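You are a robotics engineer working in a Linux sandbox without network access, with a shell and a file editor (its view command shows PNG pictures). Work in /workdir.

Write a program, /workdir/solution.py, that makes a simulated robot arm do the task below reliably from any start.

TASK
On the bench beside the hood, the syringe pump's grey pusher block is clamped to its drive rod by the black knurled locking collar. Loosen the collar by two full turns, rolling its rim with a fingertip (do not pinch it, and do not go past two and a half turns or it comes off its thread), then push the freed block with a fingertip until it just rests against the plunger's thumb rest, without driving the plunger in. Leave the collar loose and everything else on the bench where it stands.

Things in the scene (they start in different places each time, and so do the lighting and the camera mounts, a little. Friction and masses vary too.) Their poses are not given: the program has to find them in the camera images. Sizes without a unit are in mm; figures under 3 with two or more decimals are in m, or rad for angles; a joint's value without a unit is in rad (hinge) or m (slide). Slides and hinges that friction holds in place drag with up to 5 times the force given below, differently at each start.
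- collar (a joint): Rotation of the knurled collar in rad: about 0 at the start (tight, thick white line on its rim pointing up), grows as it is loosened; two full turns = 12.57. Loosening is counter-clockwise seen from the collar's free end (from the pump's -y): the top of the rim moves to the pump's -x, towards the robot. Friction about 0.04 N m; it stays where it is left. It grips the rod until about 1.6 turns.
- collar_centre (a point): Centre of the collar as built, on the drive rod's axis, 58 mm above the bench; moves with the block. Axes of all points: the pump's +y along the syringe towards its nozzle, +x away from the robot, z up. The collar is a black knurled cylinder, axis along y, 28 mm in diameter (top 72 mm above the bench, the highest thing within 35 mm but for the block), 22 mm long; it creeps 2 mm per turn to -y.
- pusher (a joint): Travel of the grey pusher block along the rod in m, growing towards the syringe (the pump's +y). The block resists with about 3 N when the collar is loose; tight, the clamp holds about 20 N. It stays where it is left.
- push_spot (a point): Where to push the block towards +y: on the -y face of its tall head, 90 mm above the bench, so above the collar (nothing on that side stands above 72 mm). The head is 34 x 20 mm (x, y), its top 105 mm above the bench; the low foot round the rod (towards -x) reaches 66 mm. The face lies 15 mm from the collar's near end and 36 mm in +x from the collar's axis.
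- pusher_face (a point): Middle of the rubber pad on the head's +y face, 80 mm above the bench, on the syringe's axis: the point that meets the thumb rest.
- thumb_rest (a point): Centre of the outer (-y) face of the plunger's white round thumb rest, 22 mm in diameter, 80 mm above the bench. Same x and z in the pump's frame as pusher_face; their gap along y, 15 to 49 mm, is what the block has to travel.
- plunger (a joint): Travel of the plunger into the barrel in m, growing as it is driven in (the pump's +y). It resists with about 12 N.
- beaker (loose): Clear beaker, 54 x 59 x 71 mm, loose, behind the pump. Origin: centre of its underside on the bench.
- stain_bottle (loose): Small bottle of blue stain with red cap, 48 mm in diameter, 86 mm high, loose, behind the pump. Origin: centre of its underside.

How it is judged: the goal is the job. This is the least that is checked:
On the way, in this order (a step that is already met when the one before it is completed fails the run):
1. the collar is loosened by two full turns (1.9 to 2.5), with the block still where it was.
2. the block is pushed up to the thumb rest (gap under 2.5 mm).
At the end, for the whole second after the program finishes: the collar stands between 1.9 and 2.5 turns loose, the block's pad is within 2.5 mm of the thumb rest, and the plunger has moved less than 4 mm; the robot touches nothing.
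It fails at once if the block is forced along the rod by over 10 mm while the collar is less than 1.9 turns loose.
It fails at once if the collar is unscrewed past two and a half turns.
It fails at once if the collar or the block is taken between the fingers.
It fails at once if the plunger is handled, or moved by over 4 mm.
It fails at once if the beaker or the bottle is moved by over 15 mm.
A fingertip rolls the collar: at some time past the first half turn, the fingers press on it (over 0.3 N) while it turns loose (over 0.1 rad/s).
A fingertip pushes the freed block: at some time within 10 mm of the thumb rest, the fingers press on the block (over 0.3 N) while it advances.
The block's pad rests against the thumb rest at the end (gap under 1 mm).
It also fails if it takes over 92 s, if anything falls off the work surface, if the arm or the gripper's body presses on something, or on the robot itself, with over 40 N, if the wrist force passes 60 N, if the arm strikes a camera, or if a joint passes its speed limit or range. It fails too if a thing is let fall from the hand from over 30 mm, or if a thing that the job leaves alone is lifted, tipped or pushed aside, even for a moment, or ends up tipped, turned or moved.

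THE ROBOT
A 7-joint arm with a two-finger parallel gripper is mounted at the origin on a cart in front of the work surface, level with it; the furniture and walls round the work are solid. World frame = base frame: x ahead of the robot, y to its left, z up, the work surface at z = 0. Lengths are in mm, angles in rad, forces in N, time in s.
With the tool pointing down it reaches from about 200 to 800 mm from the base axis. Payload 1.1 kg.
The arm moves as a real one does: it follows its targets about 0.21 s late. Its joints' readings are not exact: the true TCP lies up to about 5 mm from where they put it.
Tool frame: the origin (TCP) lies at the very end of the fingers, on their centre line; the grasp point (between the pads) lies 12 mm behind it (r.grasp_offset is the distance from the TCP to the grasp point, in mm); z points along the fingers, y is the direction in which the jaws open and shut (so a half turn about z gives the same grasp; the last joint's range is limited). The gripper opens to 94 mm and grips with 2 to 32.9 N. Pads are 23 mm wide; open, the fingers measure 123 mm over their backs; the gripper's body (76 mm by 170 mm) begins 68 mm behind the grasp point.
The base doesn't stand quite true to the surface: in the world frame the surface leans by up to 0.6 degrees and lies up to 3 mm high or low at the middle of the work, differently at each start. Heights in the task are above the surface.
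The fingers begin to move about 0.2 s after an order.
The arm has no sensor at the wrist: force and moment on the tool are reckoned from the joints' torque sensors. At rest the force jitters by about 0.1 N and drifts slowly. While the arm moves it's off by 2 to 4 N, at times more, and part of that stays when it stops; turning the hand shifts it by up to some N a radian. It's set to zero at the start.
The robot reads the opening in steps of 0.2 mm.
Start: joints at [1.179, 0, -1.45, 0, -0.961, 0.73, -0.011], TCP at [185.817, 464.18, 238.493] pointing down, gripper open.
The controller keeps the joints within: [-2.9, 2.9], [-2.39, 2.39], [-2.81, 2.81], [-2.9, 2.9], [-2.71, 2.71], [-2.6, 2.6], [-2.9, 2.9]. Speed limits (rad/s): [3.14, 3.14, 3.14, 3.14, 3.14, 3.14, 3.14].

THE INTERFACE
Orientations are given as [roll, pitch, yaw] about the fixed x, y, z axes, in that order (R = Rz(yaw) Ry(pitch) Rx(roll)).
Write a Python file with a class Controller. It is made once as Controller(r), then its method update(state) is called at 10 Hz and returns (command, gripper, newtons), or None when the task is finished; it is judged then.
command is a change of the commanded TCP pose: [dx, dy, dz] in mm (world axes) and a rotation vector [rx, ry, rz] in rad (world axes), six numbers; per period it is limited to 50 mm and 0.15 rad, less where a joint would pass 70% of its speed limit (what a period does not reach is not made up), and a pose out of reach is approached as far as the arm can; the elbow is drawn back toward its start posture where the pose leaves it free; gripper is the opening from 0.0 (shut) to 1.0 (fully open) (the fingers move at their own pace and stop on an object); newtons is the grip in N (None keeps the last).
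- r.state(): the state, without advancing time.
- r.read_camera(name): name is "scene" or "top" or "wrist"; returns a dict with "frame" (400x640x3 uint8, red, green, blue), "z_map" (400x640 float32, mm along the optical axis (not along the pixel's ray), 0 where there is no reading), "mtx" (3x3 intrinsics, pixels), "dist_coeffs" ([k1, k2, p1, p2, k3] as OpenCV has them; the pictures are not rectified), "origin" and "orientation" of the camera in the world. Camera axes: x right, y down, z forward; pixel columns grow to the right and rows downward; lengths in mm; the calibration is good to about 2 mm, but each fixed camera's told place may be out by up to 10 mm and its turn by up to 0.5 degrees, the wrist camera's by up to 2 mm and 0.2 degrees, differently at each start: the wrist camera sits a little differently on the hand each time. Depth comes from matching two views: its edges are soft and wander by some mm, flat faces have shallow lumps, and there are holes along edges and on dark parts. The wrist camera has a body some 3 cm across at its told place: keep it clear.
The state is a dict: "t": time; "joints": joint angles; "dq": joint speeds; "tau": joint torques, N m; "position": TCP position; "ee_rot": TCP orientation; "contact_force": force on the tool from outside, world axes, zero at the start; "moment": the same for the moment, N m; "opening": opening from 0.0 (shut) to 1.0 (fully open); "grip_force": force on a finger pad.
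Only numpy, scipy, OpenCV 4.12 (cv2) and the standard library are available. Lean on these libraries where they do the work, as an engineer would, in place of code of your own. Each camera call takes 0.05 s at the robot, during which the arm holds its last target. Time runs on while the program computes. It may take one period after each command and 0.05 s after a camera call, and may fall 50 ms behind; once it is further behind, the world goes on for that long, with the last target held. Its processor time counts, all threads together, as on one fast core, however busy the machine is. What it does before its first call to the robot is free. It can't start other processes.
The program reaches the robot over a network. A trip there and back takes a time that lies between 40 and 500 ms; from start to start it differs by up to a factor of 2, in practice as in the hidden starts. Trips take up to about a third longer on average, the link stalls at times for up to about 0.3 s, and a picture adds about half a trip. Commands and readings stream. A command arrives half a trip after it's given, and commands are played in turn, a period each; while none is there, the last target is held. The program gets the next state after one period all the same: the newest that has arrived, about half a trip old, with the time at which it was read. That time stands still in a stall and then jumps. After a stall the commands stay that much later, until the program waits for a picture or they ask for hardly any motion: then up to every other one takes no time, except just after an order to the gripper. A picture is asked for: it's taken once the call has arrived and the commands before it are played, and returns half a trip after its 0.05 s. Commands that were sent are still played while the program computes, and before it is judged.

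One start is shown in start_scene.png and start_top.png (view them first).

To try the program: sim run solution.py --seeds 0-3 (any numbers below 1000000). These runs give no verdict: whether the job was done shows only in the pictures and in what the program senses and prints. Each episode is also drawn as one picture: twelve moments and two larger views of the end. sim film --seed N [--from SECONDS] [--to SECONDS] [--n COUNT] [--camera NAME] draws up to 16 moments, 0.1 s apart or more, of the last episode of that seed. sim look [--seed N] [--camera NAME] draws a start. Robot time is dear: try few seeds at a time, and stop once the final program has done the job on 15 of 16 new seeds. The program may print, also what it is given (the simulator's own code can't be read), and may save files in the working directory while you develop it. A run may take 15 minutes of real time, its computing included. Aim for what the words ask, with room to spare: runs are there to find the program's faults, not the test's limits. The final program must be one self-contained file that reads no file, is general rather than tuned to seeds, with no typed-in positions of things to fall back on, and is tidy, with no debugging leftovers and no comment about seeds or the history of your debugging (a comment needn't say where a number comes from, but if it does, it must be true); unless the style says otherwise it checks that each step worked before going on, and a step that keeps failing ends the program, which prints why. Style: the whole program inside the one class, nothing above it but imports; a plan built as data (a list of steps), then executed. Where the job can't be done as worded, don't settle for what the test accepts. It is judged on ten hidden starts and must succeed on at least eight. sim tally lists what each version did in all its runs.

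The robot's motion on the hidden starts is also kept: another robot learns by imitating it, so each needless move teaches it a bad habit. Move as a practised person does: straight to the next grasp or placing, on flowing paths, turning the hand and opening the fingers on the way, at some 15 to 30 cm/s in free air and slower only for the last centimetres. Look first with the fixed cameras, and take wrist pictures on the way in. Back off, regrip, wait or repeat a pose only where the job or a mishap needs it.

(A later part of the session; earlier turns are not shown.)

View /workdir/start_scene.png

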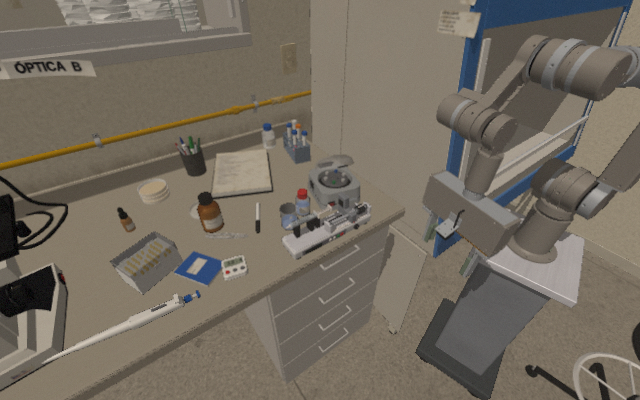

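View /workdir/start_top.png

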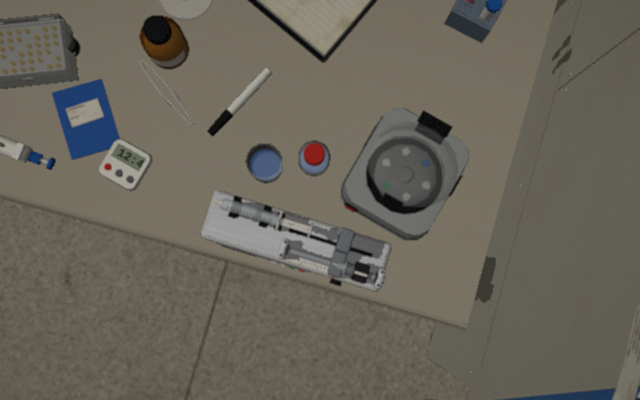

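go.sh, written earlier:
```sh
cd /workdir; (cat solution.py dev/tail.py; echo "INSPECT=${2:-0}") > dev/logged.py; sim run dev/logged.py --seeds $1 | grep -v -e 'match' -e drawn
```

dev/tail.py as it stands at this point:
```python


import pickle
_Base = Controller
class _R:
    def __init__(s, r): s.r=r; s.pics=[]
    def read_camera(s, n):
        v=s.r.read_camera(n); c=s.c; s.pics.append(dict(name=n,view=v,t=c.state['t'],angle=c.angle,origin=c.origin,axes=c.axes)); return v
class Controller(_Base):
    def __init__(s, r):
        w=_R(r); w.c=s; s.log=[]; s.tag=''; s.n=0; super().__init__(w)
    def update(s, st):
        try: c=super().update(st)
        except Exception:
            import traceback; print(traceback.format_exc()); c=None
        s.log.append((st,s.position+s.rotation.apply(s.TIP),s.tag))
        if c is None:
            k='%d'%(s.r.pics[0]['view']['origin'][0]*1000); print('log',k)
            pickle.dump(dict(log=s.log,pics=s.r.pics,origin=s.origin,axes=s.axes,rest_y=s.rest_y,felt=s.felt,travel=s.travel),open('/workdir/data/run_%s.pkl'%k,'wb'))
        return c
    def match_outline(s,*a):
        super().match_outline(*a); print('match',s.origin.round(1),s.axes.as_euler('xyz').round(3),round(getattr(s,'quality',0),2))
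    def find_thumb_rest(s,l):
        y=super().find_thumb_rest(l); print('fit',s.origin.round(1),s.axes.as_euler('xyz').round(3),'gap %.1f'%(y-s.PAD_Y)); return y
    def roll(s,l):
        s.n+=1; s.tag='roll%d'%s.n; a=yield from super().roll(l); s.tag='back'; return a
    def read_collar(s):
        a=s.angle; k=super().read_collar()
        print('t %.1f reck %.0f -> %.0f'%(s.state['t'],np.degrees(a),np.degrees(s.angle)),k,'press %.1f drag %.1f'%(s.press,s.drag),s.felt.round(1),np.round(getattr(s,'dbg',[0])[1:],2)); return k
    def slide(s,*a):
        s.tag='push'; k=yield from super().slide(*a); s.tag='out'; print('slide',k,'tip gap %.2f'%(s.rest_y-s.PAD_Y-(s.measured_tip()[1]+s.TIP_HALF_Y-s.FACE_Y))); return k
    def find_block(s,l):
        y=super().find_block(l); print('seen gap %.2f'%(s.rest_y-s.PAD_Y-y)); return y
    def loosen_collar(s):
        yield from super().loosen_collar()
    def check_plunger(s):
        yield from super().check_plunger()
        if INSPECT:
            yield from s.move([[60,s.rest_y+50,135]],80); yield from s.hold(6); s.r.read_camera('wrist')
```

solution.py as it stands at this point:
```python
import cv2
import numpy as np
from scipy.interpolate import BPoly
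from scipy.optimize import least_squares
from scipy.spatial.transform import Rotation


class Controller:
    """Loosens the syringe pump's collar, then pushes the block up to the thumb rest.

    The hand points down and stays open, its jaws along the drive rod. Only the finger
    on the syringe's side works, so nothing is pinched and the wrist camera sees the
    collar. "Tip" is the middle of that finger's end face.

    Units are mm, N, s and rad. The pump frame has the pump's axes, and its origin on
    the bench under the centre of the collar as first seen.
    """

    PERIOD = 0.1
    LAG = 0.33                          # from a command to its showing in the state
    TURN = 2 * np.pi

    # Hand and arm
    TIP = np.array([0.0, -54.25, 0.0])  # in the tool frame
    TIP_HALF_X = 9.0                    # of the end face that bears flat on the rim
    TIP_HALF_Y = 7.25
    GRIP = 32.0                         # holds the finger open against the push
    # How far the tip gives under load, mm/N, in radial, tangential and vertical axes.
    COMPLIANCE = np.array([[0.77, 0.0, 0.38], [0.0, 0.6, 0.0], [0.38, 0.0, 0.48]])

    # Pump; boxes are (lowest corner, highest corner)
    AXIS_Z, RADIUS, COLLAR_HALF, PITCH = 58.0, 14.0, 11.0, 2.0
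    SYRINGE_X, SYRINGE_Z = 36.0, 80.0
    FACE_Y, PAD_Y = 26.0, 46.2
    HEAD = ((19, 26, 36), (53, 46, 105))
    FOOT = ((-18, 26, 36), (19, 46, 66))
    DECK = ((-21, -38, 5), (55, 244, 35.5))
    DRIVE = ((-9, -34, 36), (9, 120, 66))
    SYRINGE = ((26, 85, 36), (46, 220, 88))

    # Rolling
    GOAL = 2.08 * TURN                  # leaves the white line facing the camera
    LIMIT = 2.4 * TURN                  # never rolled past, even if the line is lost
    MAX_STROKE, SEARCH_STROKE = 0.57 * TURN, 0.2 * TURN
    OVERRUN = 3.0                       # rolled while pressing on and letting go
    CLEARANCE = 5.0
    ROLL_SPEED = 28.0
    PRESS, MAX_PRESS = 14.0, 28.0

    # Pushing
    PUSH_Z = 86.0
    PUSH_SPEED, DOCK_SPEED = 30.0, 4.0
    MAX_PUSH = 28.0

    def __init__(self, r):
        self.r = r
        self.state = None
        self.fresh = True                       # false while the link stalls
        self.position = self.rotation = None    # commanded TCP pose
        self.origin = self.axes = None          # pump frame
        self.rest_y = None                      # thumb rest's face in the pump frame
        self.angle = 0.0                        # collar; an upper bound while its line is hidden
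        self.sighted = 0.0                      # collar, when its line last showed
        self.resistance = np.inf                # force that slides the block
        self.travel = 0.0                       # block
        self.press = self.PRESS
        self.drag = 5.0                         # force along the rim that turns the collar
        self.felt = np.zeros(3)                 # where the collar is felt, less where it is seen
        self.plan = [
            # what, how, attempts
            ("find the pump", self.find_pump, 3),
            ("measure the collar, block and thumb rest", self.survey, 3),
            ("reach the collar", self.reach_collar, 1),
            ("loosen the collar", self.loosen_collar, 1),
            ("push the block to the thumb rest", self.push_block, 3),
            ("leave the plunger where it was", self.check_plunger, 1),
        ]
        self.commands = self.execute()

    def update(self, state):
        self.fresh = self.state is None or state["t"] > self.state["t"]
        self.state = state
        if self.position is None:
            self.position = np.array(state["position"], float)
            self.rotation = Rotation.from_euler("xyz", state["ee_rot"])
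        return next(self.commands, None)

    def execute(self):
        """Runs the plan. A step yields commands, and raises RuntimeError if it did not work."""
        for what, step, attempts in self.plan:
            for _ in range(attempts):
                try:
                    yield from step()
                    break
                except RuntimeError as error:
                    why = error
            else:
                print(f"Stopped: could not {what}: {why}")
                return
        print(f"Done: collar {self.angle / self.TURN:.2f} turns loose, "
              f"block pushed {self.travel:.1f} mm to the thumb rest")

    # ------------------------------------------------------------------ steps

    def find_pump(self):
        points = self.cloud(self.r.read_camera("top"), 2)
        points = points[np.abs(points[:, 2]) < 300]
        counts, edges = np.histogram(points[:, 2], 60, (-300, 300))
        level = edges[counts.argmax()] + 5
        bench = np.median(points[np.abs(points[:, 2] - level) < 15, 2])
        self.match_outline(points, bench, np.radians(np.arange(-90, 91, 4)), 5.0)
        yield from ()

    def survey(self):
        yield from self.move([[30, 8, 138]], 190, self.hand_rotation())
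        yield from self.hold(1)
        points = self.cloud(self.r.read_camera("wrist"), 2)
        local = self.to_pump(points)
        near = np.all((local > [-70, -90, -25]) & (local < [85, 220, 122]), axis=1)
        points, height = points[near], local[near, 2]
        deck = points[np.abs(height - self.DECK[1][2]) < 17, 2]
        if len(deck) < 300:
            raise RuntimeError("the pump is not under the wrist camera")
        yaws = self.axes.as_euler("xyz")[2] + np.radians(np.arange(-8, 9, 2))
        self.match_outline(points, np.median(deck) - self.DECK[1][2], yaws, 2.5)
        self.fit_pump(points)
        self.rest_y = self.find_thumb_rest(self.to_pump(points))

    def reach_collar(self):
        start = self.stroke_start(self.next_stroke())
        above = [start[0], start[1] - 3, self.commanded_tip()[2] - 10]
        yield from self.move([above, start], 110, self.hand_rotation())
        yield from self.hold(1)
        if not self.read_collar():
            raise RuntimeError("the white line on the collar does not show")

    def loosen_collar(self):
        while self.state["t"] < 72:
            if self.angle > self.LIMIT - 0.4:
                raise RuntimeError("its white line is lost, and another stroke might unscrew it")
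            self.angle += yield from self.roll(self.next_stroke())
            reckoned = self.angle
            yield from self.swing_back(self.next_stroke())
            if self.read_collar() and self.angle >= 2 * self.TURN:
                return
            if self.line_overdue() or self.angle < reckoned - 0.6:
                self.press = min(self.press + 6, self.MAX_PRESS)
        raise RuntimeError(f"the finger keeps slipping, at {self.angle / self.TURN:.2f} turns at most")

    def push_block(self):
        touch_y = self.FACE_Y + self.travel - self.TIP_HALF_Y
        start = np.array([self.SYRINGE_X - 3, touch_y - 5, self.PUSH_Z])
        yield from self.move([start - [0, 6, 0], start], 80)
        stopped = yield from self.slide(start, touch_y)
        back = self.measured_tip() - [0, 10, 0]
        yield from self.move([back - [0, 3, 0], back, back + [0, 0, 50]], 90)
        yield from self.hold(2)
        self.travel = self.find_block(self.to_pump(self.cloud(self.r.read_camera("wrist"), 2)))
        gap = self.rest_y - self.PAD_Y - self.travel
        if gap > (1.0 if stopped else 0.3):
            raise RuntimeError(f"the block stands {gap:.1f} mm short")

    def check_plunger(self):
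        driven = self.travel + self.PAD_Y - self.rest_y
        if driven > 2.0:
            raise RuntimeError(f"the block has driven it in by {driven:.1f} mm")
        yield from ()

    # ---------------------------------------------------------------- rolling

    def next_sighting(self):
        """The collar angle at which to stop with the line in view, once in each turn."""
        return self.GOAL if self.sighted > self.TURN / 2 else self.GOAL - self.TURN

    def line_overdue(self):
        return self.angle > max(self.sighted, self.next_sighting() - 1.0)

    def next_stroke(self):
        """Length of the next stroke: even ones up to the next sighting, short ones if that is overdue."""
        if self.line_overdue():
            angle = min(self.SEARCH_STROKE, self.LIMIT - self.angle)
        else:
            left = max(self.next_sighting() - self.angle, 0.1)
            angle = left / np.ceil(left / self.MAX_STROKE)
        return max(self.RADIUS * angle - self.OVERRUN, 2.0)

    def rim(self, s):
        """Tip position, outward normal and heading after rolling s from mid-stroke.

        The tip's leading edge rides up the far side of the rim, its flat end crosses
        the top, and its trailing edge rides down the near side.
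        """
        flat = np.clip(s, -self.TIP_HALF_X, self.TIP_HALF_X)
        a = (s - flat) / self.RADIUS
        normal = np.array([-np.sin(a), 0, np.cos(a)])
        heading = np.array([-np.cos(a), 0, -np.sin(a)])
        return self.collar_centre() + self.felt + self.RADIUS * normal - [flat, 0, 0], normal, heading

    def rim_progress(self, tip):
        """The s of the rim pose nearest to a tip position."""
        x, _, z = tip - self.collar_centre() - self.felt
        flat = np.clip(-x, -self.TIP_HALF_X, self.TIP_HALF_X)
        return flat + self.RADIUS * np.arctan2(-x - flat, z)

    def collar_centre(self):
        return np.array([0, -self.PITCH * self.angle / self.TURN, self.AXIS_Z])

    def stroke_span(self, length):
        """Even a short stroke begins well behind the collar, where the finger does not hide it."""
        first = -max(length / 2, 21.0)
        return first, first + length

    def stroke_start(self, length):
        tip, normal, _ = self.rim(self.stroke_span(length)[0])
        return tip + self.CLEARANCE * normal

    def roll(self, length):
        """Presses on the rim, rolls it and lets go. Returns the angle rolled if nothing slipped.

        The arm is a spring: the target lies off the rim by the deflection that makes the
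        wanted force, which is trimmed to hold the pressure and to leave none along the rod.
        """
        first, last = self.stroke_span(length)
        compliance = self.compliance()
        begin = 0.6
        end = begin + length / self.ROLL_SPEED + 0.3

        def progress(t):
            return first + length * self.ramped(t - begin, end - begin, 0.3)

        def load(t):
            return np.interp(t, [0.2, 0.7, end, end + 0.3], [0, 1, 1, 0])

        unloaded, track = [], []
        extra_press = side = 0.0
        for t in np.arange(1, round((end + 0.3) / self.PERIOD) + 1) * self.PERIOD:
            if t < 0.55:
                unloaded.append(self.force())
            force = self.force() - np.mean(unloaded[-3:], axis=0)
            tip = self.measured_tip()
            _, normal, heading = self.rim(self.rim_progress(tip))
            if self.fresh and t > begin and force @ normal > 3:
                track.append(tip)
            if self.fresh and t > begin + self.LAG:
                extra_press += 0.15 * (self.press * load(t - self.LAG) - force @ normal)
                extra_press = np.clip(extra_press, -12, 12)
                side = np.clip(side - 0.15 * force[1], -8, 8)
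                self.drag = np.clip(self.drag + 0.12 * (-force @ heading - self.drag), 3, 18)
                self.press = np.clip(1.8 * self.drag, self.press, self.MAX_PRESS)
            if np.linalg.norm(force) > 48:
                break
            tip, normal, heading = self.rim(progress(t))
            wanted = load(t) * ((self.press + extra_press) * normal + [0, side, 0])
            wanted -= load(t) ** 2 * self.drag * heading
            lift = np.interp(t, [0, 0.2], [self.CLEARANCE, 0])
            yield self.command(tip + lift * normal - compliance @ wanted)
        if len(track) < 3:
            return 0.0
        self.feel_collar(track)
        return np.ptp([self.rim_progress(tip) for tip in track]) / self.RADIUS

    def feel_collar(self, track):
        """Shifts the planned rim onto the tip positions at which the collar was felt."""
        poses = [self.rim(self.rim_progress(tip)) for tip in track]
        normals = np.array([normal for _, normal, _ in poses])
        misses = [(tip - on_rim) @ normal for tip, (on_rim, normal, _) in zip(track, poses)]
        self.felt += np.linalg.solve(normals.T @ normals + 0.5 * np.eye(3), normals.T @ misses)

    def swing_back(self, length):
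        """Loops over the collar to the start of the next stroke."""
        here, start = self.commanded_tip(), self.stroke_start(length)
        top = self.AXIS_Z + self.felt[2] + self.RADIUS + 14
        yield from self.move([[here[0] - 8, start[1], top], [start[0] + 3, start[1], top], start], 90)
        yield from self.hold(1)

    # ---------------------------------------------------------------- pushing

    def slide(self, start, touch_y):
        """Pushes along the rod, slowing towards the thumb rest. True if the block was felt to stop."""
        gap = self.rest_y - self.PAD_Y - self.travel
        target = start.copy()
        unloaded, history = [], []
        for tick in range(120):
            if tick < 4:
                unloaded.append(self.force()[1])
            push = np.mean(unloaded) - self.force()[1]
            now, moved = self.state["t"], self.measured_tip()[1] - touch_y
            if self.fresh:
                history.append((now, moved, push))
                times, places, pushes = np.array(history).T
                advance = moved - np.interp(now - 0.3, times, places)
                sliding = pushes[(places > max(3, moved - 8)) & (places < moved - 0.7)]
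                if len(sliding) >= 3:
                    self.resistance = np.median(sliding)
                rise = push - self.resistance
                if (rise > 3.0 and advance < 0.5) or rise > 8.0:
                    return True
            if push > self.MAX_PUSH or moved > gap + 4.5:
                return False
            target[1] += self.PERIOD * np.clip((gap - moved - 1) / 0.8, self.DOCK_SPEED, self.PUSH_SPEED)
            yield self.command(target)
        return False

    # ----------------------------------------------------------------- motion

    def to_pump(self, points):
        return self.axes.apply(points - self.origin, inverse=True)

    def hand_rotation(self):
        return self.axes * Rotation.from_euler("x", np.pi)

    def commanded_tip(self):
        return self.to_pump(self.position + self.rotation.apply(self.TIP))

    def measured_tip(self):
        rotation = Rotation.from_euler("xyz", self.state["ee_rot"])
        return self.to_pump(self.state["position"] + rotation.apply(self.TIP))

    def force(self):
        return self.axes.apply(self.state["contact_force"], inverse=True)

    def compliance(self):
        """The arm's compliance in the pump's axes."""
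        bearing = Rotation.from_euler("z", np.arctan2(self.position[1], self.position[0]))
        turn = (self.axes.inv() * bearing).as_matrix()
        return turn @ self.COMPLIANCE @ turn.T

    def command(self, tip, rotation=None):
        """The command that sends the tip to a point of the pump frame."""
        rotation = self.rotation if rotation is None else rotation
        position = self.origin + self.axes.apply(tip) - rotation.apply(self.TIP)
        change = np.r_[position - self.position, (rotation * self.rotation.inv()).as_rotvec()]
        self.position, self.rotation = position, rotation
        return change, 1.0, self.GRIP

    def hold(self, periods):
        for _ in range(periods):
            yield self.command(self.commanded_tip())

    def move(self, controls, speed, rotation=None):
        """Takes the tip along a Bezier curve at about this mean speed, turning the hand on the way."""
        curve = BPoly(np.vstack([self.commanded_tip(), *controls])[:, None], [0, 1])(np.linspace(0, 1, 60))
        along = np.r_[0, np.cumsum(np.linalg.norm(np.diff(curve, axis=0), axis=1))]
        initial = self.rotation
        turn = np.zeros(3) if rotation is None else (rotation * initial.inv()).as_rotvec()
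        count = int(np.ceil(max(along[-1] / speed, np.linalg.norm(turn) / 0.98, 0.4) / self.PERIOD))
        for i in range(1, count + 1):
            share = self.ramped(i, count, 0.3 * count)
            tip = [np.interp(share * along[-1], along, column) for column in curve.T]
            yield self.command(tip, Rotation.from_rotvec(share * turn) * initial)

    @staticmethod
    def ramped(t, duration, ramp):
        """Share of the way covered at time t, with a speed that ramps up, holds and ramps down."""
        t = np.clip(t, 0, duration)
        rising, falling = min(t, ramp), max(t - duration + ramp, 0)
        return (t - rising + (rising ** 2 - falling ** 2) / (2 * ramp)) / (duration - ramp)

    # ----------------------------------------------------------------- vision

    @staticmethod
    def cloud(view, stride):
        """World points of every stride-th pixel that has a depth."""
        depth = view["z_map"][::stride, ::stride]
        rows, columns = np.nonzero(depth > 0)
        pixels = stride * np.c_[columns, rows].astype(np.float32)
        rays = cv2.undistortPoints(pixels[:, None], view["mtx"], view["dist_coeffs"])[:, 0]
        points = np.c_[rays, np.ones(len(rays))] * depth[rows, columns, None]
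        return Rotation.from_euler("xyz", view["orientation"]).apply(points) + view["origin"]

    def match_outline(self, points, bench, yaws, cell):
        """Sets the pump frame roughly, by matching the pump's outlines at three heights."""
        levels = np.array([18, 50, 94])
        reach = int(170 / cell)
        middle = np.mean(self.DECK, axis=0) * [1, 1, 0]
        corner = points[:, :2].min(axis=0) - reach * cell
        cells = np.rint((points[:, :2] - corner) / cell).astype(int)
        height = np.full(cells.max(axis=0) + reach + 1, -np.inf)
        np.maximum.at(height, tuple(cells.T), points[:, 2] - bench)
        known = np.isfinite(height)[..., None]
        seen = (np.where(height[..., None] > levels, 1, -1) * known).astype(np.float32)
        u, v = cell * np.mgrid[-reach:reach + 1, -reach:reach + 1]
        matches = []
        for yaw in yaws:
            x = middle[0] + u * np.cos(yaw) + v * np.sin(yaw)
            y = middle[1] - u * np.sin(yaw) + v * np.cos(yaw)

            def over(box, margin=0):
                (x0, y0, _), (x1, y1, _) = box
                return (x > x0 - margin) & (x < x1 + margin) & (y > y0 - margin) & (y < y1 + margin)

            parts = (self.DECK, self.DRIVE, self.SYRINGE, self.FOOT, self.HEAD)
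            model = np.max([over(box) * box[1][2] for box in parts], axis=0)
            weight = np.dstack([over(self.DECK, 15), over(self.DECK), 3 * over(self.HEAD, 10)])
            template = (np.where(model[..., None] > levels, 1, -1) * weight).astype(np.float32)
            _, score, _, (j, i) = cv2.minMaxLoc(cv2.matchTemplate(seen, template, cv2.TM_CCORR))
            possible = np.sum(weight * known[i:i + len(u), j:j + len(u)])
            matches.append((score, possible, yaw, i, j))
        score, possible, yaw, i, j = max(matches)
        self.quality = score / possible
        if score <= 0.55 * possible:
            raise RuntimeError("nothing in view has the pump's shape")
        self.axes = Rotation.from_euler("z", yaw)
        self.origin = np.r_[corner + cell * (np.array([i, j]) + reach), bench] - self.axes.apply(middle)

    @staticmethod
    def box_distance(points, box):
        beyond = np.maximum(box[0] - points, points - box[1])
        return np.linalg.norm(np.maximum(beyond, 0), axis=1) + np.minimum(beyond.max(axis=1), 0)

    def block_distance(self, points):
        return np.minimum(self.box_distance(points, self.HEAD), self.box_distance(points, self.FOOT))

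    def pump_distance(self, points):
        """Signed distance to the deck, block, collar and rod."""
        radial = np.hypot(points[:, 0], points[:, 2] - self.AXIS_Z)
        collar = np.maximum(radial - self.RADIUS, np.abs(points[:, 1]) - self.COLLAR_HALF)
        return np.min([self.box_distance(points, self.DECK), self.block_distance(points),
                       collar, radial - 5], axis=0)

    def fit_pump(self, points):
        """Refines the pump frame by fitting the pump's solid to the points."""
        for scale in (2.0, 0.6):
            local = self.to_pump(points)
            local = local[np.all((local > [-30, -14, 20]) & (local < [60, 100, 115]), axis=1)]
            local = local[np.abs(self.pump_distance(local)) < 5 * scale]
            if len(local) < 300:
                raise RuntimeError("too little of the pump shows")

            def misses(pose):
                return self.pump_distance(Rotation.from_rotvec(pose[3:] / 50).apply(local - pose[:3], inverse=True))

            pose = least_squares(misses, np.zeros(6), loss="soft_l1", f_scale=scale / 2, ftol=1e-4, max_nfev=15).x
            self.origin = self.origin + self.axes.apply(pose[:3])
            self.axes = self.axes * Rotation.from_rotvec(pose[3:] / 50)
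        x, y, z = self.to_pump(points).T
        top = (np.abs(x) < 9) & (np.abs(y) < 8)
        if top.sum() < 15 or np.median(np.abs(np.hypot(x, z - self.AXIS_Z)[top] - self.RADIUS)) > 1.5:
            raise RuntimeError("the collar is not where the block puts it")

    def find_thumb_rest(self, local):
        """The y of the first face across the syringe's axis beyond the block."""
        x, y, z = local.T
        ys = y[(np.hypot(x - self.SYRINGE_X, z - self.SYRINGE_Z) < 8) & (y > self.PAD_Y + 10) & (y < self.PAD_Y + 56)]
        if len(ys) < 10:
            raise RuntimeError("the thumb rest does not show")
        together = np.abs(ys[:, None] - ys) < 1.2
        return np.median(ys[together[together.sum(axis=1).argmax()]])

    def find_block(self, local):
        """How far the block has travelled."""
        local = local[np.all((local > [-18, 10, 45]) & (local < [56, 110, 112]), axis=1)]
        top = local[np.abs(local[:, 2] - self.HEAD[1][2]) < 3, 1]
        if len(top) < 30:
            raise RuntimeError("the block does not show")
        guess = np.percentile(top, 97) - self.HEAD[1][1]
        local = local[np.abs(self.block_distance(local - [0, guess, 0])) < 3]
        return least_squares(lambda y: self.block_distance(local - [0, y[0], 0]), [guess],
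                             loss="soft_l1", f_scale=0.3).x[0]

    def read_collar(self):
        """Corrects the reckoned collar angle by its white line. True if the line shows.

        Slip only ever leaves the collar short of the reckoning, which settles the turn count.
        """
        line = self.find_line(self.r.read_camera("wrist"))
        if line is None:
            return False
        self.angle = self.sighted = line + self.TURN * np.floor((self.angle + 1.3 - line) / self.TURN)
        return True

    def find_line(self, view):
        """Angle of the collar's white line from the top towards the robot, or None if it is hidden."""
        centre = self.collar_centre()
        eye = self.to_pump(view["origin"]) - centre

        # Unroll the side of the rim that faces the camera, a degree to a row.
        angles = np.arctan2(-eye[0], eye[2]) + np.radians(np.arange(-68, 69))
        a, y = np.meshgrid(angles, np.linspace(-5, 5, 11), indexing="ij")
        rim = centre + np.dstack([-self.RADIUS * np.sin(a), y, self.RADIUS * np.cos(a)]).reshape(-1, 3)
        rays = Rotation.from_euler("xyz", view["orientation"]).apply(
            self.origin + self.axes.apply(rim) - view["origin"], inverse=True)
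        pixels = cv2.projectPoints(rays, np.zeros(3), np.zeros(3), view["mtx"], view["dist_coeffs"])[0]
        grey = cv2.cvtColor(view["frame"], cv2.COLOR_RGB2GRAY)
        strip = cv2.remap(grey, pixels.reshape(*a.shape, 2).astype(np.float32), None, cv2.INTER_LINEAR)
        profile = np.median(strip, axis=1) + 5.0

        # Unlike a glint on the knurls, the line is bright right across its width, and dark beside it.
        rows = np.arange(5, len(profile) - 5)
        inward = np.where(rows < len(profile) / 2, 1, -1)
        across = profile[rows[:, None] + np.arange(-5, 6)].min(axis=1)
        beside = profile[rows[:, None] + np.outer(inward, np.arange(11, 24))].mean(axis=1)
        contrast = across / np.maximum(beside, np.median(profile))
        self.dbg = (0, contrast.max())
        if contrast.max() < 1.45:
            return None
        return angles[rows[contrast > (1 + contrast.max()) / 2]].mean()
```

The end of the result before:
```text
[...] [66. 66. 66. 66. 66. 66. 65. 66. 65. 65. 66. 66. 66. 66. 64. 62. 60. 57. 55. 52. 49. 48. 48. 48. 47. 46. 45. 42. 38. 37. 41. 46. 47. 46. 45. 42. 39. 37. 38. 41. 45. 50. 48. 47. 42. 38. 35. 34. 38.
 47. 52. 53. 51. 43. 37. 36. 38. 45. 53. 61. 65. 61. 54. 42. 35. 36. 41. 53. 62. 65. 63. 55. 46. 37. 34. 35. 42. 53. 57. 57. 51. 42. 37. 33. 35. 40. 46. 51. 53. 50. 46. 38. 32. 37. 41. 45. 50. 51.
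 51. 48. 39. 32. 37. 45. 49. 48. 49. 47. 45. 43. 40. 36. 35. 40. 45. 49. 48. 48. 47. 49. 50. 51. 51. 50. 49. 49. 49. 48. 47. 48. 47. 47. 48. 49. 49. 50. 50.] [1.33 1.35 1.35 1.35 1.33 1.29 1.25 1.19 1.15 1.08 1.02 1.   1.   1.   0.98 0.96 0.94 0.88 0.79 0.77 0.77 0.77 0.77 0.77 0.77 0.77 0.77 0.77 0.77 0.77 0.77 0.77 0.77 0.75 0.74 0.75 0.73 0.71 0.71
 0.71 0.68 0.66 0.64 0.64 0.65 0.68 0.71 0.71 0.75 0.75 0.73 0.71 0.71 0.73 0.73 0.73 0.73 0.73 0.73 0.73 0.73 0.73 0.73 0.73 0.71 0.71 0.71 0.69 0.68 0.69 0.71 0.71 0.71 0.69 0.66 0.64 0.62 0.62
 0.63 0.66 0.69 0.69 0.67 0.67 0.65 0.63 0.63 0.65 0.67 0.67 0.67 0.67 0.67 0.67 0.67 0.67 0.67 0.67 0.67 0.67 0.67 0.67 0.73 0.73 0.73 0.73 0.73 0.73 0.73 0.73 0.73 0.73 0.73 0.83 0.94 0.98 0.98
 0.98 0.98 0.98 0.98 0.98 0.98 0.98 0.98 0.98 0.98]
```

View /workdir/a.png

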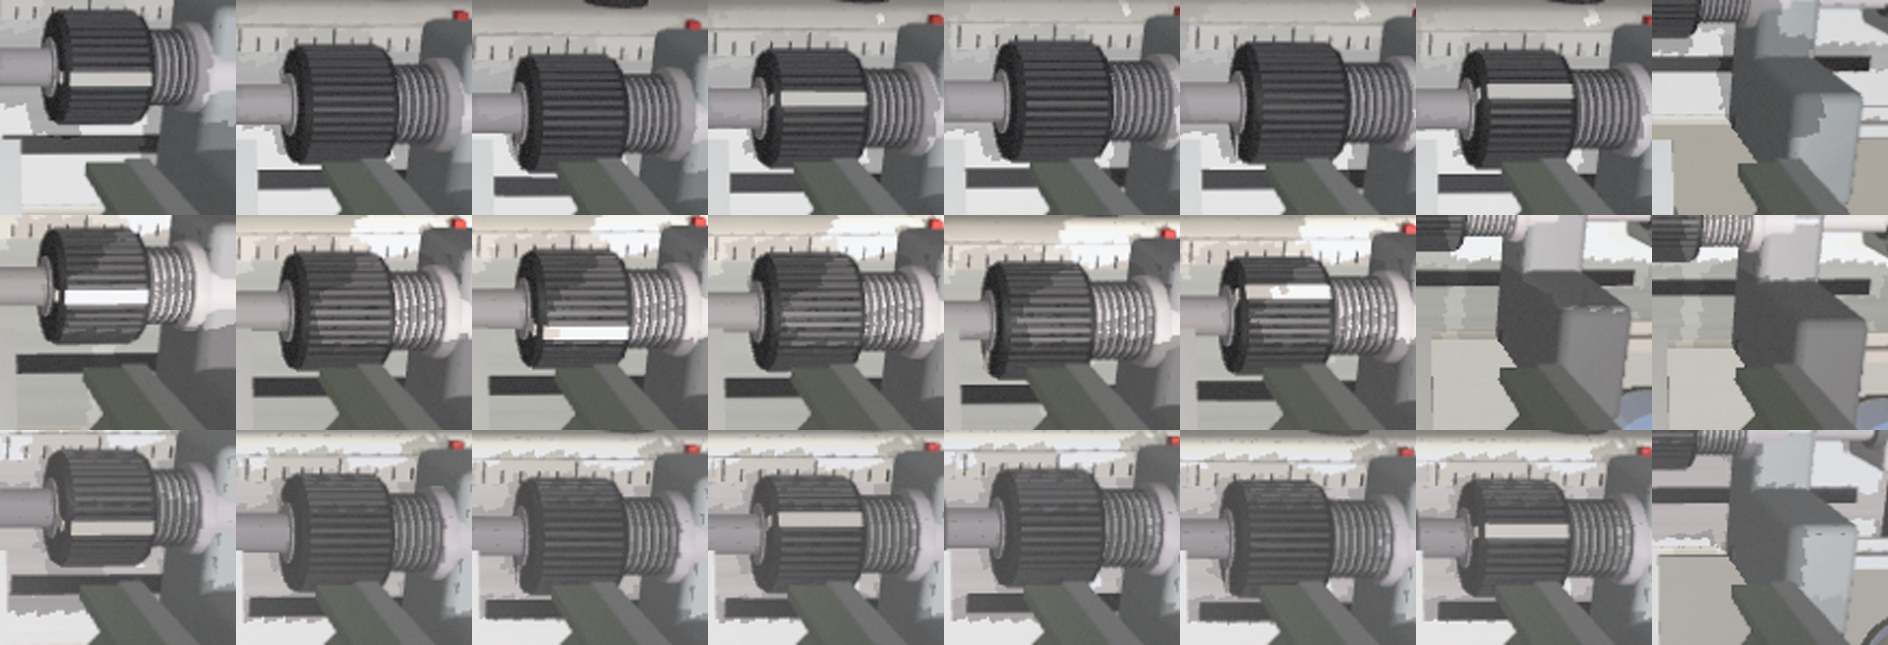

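```bash
cd /workdir; python3 - <<'E'
s=open('solution.py').read()
def rep(a,b):
    global s
    assert s.count(a)==1,a
    s=s.replace(a,b)
def between(a,b,new):
    global s
    i=s.index(a);j=s.index(b,i);s=s[:i]+new+s[j:]
rep("GOAL = 2.08","GOAL = 2.07")
rep("LIMIT = 2.4 * TURN ","LIMIT = 2.38 * TURN")
rep("0.57 * TURN","0.65 * TURN")
rep("OVERRUN = 3.0 ","OVERRUN = 2.0 ")
rep("    # Pump; boxes","    JOINT_DRAG = 3.0                    # the joints' friction, as a force at the tip\n    FINGER_RAY = 0.1                    # y/z in the wrist camera beyond which the finger may be in the way\n\n    # Pump; boxes")
rep("(1.0 if stopped else 0.3)","(2.0 if stopped else 0.0)")
rep("driven > 2.0","driven > 2.5")
rep("""            self.angle += yield from self.roll(self.next_stroke())
            reckoned = self.angle
            yield from self.swing_back(self.next_stroke())
""","""            yield from self.stroke()
            reckoned = self.angle
""")
between("    def roll(self","    def feel_collar",'''    def stroke(self):
        """Rolls once and swings back, reckoning the collar's angle from the tip's travel while it presses."""
        before, track = self.angle, []

        def followed(commands):
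            for command in commands:
                tip = self.measured_tip()
                on_rim, normal, _ = self.rim(self.rim_progress(tip))
                if self.fresh and self.force() @ normal > 3 and (tip - on_rim) @ normal < 3:
                    track.append(tip)
                    self.angle = before + np.ptp([self.rim_progress(point) for point in track]) / self.RADIUS
                yield command

        yield from followed(self.roll(self.next_stroke()))
        if len(track) < 3:
            self.felt -= 2 * self.rim(self.stroke_span(0)[0])[1]
        else:
            self.feel_collar(track)
        yield from followed(self.swing_back(self.next_stroke()))
        if np.linalg.norm(self.felt) > 8:
            raise RuntimeError("the finger does not meet it where the camera saw it")

    def roll(self, length):
        """Presses on the rim, rolls it and lets go.

        The arm is a spring: the target lies off the rim by the deflection that makes the
        wanted force, which is trimmed to hold the pressure and to leave none along the rod.
        """
        first, _ = self.stroke_span(length)
        compliance = self.compliance()
        begin = 0.6
        end = begin + length / self.ROLL_SPEED + 0.3

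        def progress(t):
            return first + length * self.ramped(t - begin, end - begin, 0.3)

        def load(t):
            return np.interp(t, [0.2, 0.7, end, end + 0.3], [0, 1, 1, 0])

        extra_press = side = behind = 0.0
        for t in np.arange(1, round((end + 0.3) / self.PERIOD) + 1) * self.PERIOD:
            if t < 0.55:
                self.tare()
            force = self.force()
            if np.linalg.norm(force) > 45:
                return
            if self.fresh and t > begin + self.LAG:
                s = self.rim_progress(self.measured_tip())
                _, normal, heading = self.rim(s)
                behind = np.clip(progress(t - self.LAG) - s, -8, 8)
                extra_press += 0.15 * (self.press * load(t - self.LAG) - force @ normal)
                extra_press = np.clip(extra_press, -12, 12)
                side = np.clip(side - 0.15 * force[1], -8, 8)
                self.drag = np.clip(self.drag + 0.12 * (-force @ heading - self.drag), 3, 18)
                self.press = np.clip(1.8 * self.drag, self.press, self.MAX_PRESS)
            tip = self.rim(progress(t))[0]
            _, normal, heading = self.rim(progress(t) - 0.7 * behind)
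            wanted = load(t) * ((self.press + extra_press) * normal + [0, side, 0])
            wanted -= load(t) ** 2 * (self.drag + self.JOINT_DRAG) * heading
            lift = np.interp(t, [0, 0.2], [self.CLEARANCE, 0])
            yield self.command(tip + lift * normal - compliance @ wanted)

''')
between("    def stroke_span","    def stroke(self",'''    @staticmethod
    def touchdown(length):
        """Where a stroke begins: even a short one well behind the collar, so as not to hide it."""
        return -max(length / 2, 22.0)

    def stroke_start(self, length):
        tip, normal, _ = self.rim(self.touchdown(length))
        return tip + self.CLEARANCE * normal

''')
rep("self.stroke_span(0)[0]","self.touchdown(0)")
rep("first, _ = self.stroke_span(length)","first = self.touchdown(length)")
rep('''    def force(self):
        return self.axes.apply(self.state["contact_force"], inverse=True)
''','''    def tare(self):
        """Follows the force reading's bias; for use while nothing is touched."""
        self.bias += 0.5 * (self.state["contact_force"] - self.bias)

    def force(self):
        return self.axes.apply(self.state["contact_force"] - self.bias, inverse=True)
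''')
rep("        self.rest_y = None ","        self.bias = np.zeros(3)                 # of the force reading\n        self.rest_y = None ")
rep("unloaded, history = [], []","history = []")
rep("""                unloaded.append(self.force()[1])
            push = np.mean(unloaded) - self.force()[1]""","""                self.tare()
            push = -self.force()[1]""")
rep("""        profile = np.median(strip, axis=1) + 5.0
""","""        clear = (rays[:, 1] / rays[:, 2]).reshape(a.shape).max(axis=1) < self.FINGER_RAY
        if clear.sum() < 50:
            return None
        angles, profile = angles[clear], np.median(strip[clear], axis=1) + 5.0
""")
open('solution.py','w').write(s)
t=open('dev/tail.py').read()
t=t.replace("s.n+=1;","s.n+=1; s.cmd=np.degrees(s.angle+(l+s.OVERRUN)/14);").replace("print('t %.1f reck","print('aim %.0f'%getattr(s,'cmd',0),'t %.1f reck")
open('dev/tail.py','w').write(t)
E
mv data/run_* data/old; sh dev/go.sh 4,6,9,10,11,12
```

```text
seed 4: ran (26.58 s, 0.18 s of it while the program computed)
  peaks (forces smoothed over 0.04 s; joint_speed as a share of its limit): {'wrist_N': 20.93, 'joint_speed': 0.6}
  printed:
    fit [462.6 395.  101. ] [-0.006  0.007 -0.296] gap 37.8
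    aim 0 t 3.1 reck 0 -> -2 True press 14.0 drag 5.0 [0. 0. 0.] [2.37]
    aim 192 t 6.9 reck 202 -> 202 False press 14.0 drag 3.1 [ 0.8  0.  -1.7] [1.03]
    aim 385 t 10.7 reck 373 -> 357 True press 14.0 drag 4.0 [ 1.4  0.  -1.8] [2.55]
    aim 551 t 14.5 reck 565 -> 565 False press 14.0 drag 6.0 [ 1.1  0.  -1.9] [1.03]
    aim 745 t 18.2 reck 725 -> 717 True press 14.0 drag 3.0 [ 1.2  0.  -1.8] [2.6]
    aim 745 t 20.3 reck 750 -> 747 True press 14.0 drag 3.0 [ 1.5  0.  -2.4] [2.49]
    slide True tip gap -1.51
    seen gap -0.49
    Done: collar 2.08 turns loose, block pushed 38.3 mm to the thumb rest
    log 484318
seed 6: ran (24.5 s, 0.18 s of it while the program computed)
  peaks (forces smoothed over 0.04 s; joint_speed as a share of its limit): {'wrist_N': 30.51, 'joint_speed': 0.59}
  printed:
    fit [464.6 384.8 102.1] [-0.002  0.01  -0.268] gap 33.5
    aim 0 t 3.4 reck 0 -> 5 True press 14.0 drag 5.0 [0. 0. 0.] [3.42]
    aim 195 t 7.2 reck 175 -> 175 False press 14.0 drag 4.2 [ 0.4  0.  -3.5] [1.02]
    aim 385 t 11.3 reck 367 -> 359 True press 14.0 drag 4.9 [ 1.3  0.  -3.8] [3.21]
    aim 552 t 15.1 reck 566 -> 566 False press 14.0 drag 5.5 [ 0.6  0.  -3.9] [1.]
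    aim 745 t 19.0 reck 733 -> 735 True press 14.0 drag 3.5 [ 0.4  0.  -3.7] [3.5]
    slide True tip gap 0.55
    seen gap 0.54
    Done: collar 2.04 turns loose, block pushed 32.9 mm to the thumb rest
    log 468117
seed 9: ran (24.66 s, 0.2 s of it while the program computed)
  peaks (forces smoothed over 0.04 s; joint_speed as a share of its limit): {'wrist_N': 24.11, 'joint_speed': 0.6}
  printed:
    fit [469.4 378.5  98.4] [-0.007  0.014 -0.228] gap 38.0
    aim 0 t 3.3 reck 0 -> 6 True press 14.0 drag 5.0 [0. 0. 0.] [2.09]
    aim 196 t 7.1 reck 187 -> 187 False press 14.0 drag 3.6 [ 0.5  0.  -2.6] [1.]
    aim 385 t 11.0 reck 369 -> 360 True press 14.0 drag 4.4 [ 0.8  0.  -2.8] [2.15]
    aim 553 t 14.8 reck 565 -> 565 False press 14.0 drag 4.8 [ 0.4  0.  -2.8] [1.02]
    aim 745 t 18.5 reck 737 -> 733 True press 14.0 drag 5.2 [ 0.6  0.  -2.8] [2.27]
    slide True tip gap 0.34
    seen gap -0.21
    Done: collar 2.04 turns loose, block pushed 38.2 mm to the thumb rest
    log 461587
seed 10: ran (24.26 s, 0.17 s of it while the program computed)
  peaks (forces smoothed over 0.04 s; joint_speed as a share of its limit): {'wrist_N': 20.67, 'joint_speed': 0.6}
  printed:
    fit [464.4 371.8  98.4] [-0.003  0.011 -0.296] gap 36.2
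    aim 0 t 3.2 reck 0 -> 7 True press 14.0 drag 5.0 [0. 0. 0.] [4.44]
    aim 196 t 6.9 reck 217 -> 217 False press 14.0 drag 3.2 [-0.3  0.  -1. ] [1.]
    aim 385 t 10.7 reck 361 -> 358 True press 14.0 drag 4.2 [-0.5  0.  -0.9] [2.78]
    aim 552 t 14.4 reck 566 -> 566 False press 14.0 drag 4.9 [-0.6  0.  -0.9] [0.98]
    aim 745 t 18.2 reck 739 -> 724 True press 14.0 drag 5.6 [-0.1  0.  -1.1] [3.57]
    slide True tip gap -1.21
    seen gap 0.50
    Done: collar 2.01 turns loose, block pushed 35.7 mm to the thumb rest
    log 474526
seed 11: ran (23.12 s, 0.2 s of it while the program computed)
  peaks (forces smoothed over 0.04 s; joint_speed as a share of its limit): {'wrist_N': 23.52, 'joint_speed': 0.6}
  printed:
    fit [457.5 389.3  92.5] [-0.004  0.004 -0.301] gap 27.2
    aim 0 t 3.1 reck 0 -> 7 True press 14.0 drag 5.0 [0. 0. 0.] [3.83]
    aim 196 t 6.8 reck 214 -> 214 False press 14.0 drag 5.9 [-1.7  0.  -0. ] [0.95]
    aim 385 t 10.5 reck 363 -> 368 True press 14.0 drag 4.8 [-1.9  0.   0.3] [4.]
    aim 557 t 14.3 reck 556 -> 556 False press 14.0 drag 4.4 [-1.8  0.   0.2] [0.93]
    aim 745 t 18.0 reck 746 -> 747 True press 14.0 drag 4.9 [-1.8  0.   0.1] [3.76]
    slide True tip gap 1.69
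    seen gap 0.36
    Done: collar 2.07 turns loose, block pushed 26.9 mm to the thumb rest
    log 444238
seed 12: ran (24.13 s, 0.23 s of it while the program computed)
  peaks (forces smoothed over 0.04 s; joint_speed as a share of its limit): {'wrist_N': 22.24, 'joint_speed': 0.59}
  printed:
    fit [456.1 418.2  98.7] [-0.009 -0.002 -0.288] gap 33.1
    aim 0 t 3.1 reck 0 -> -0 True press 14.0 drag 5.0 [0. 0. 0.] [2.44]
    aim 192 t 7.0 reck 185 -> 185 False press 14.0 drag 4.3 [ 0.8  0.  -2.5] [1.01]
    aim 385 t 10.8 reck 393 -> 392 True press 14.0 drag 4.1 [ 0.9  0.  -2.5] [3.95]
    aim 569 t 14.5 reck 552 -> 552 False press 14.0 drag 3.8 [ 0.9  0.  -2.3] [0.99]
    aim 745 t 18.3 reck 738 -> 739 True press 14.0 drag 4.3 [ 0.9  0.  -2.5] [3.11]
    slide True tip gap 0.12
    seen gap 0.41
    Done: collar 2.05 turns loose, block pushed 32.7 mm to the thumb rest
    log 443794
6 run
```

```bash
cd /workdir; python3 - <<'E'
import re
s=open('solution.py').read()
def rep(a,b):
    global s
    assert s.count(a)==1,a
    s=s.replace(a,b)
s=re.sub(r"    OVERRUN = .*\n","",s)
rep("max(self.RADIUS * angle - self.OVERRUN, 2.0)","max(self.RADIUS * angle, 2.0)")
rep("GOAL = 2.07","GOAL = 2.08")
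rep("        self.dbg = (0, contrast.max())\n","")
rep("        self.quality = score / possible\n","")
rep('''self.reach_collar, 1),
''','''self.reach_collar, 1),
            ("read the collar's angle", self.sight_line, 3),
''')
rep('''110, self.hand_rotation())
''','''110, self.hand_rotation())

    def sight_line(self):
''')
rep("# collar; an upper bound while its line is hidden","# collar; reckoned while its line is hidden")
open('solution.py','w').write(s)
t=open('dev/tail.py').read().replace("(l+s.OVERRUN)","l");open('dev/tail.py','w').write(t)
E
mv data/run_* data/old
sh dev/go.sh 13 "0; _Base.PRESS=28.0"
(sed 's/1.8 \* self.drag/0/; s/PRESS, MAX_PRESS = 14.0/PRESS, MAX_PRESS = 2.0/' solution.py; cat dev/tail.py; echo INSPECT=0) > dev/slip.py; sim run dev/slip.py --seeds 13,14 | grep -v -e match -e drawn
for i in $(seq 20 43); do sim look --seed $i --camera top; done | tail -2
```

```text
seed 13: ran (25.54 s, 0.2 s of it while the program computed)
  peaks (forces smoothed over 0.04 s; joint_speed as a share of its limit): {'wrist_N': 35.31, 'joint_speed': 0.58}
  printed:
    fit [463.3 414.8  98.4] [-0.     0.016 -0.282] gap 39.4
    aim 0 t 3.3 reck 0 -> -2 True press 28.0 drag 5.0 [0. 0. 0.] []
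    aim 193 t 7.3 reck 177 -> 177 False press 28.0 drag 3.4 [ 0.2  0.  -3.1] []
    aim 389 t 11.6 reck 349 -> 371 True press 28.0 drag 3.6 [ 0.5  0.  -2.9] []
    aim 560 t 15.5 reck 537 -> 537 False press 28.0 drag 4.1 [ 0.7  0.  -3. ] []
    aim 749 t 19.7 reck 714 -> 722 True press 28.0 drag 3.8 [ 0.4  0.  -2.9] []
    slide True tip gap 1.05
    seen gap -0.11
    Done: collar 2.01 turns loose, block pushed 39.6 mm to the thumb rest
    log 483681
1 run
seed 13: ran (35.68 s, 0.2 s of it while the program computed)
  peaks (forces smoothed over 0.04 s; joint_speed as a share of its limit): {'wrist_N': 17.54, 'joint_speed': 0.58}
  printed:
    fit [463.3 414.8  98.4] [-0.     0.016 -0.282] gap 39.4
    aim 0 t 3.3 reck 0 -> -2 True press 2.0 drag 5.0 [0. 0. 0.] []
    aim 193 t 7.3 reck 14 -> 16 True press 2.0 drag 3.0 [ 0.3  0.  -0.2] []
    aim 203 t 11.2 reck 16 -> 75 True press 2.0 drag 3.4 [-1.3  0.  -1.4] []
    aim 232 t 14.8 reck 213 -> 213 False press 2.0 drag 4.1 [ 1.1  0.  -1.4] []
    aim 389 t 18.6 reck 285 -> 285 False press 2.0 drag 4.8 [ 1.   0.  -1.6] []
    aim 389 t 21.5 reck 391 -> 346 True press 2.0 drag 4.4 [ 1.3  0.  -1.5] []
    aim 548 t 25.9 reck 556 -> 556 False press 8.0 drag 3.0 [ 1.3  0.  -2.2] []
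    aim 749 t 29.9 reck 747 -> 743 True press 8.0 drag 5.3 [ 1.  0. -2.] []
    slide True tip gap 1.17
    seen gap 0.17
    Done: collar 2.06 turns loose, block pushed 39.3 mm to the thumb rest
    log 483681
seed 14: ran (36.4 s, 0.19 s of it while the program computed)
  peaks (forces smoothed over 0.04 s; joint_speed as a share of its limit): {'wrist_N': 18.07, 'joint_speed': 0.58}
  printed:
    fit [469.6 381.3  96.8] [-0.009  0.003 -0.219] gap 27.0
    aim 0 t 3.2 reck 0 -> 2 True press 2.0 drag 5.0 [0. 0. 0.] []
    aim 195 t 7.0 reck 109 -> 109 False press 2.0 drag 3.2 [-0.2  0.  -0.6] []
    aim 249 t 10.2 reck 237 -> 237 False press 2.0 drag 3.9 [ 0.   0.  -0.6] []
    aim 389 t 13.7 reck 323 -> 323 False press 2.0 drag 4.6 [ 0.1  0.  -0.7] []
    aim 389 t 16.1 reck 359 -> 340 True press 2.0 drag 4.7 [ 0.   0.  -0.7] []
    aim 545 t 20.2 reck 510 -> 510 False press 2.0 drag 3.0 [-0.2  0.  -0.7] []
    aim 629 t 23.5 reck 639 -> 639 False press 2.0 drag 5.1 [ 0.4  0.  -0.7] []
    aim 749 t 26.4 reck 719 -> 719 False press 2.0 drag 3.5 [ 0.4  0.  -0.7] []
    aim 791 t 28.8 reck 790 -> 711 True press 8.0 drag 4.3 [-0.3  0.  -1.1] []
    aim 749 t 31.3 reck 755 -> 756 True press 14.0 drag 4.3 [-0.6  0.  -2. ] []
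    slide True tip gap 0.95
    seen gap 0.14
    Done: collar 2.10 turns loose, block pushed 26.9 mm to the thumb rest
    log 443572
2 run
picture: /workdir/pics/look_23.png
picture: /workdir/pics/look_24.png
```

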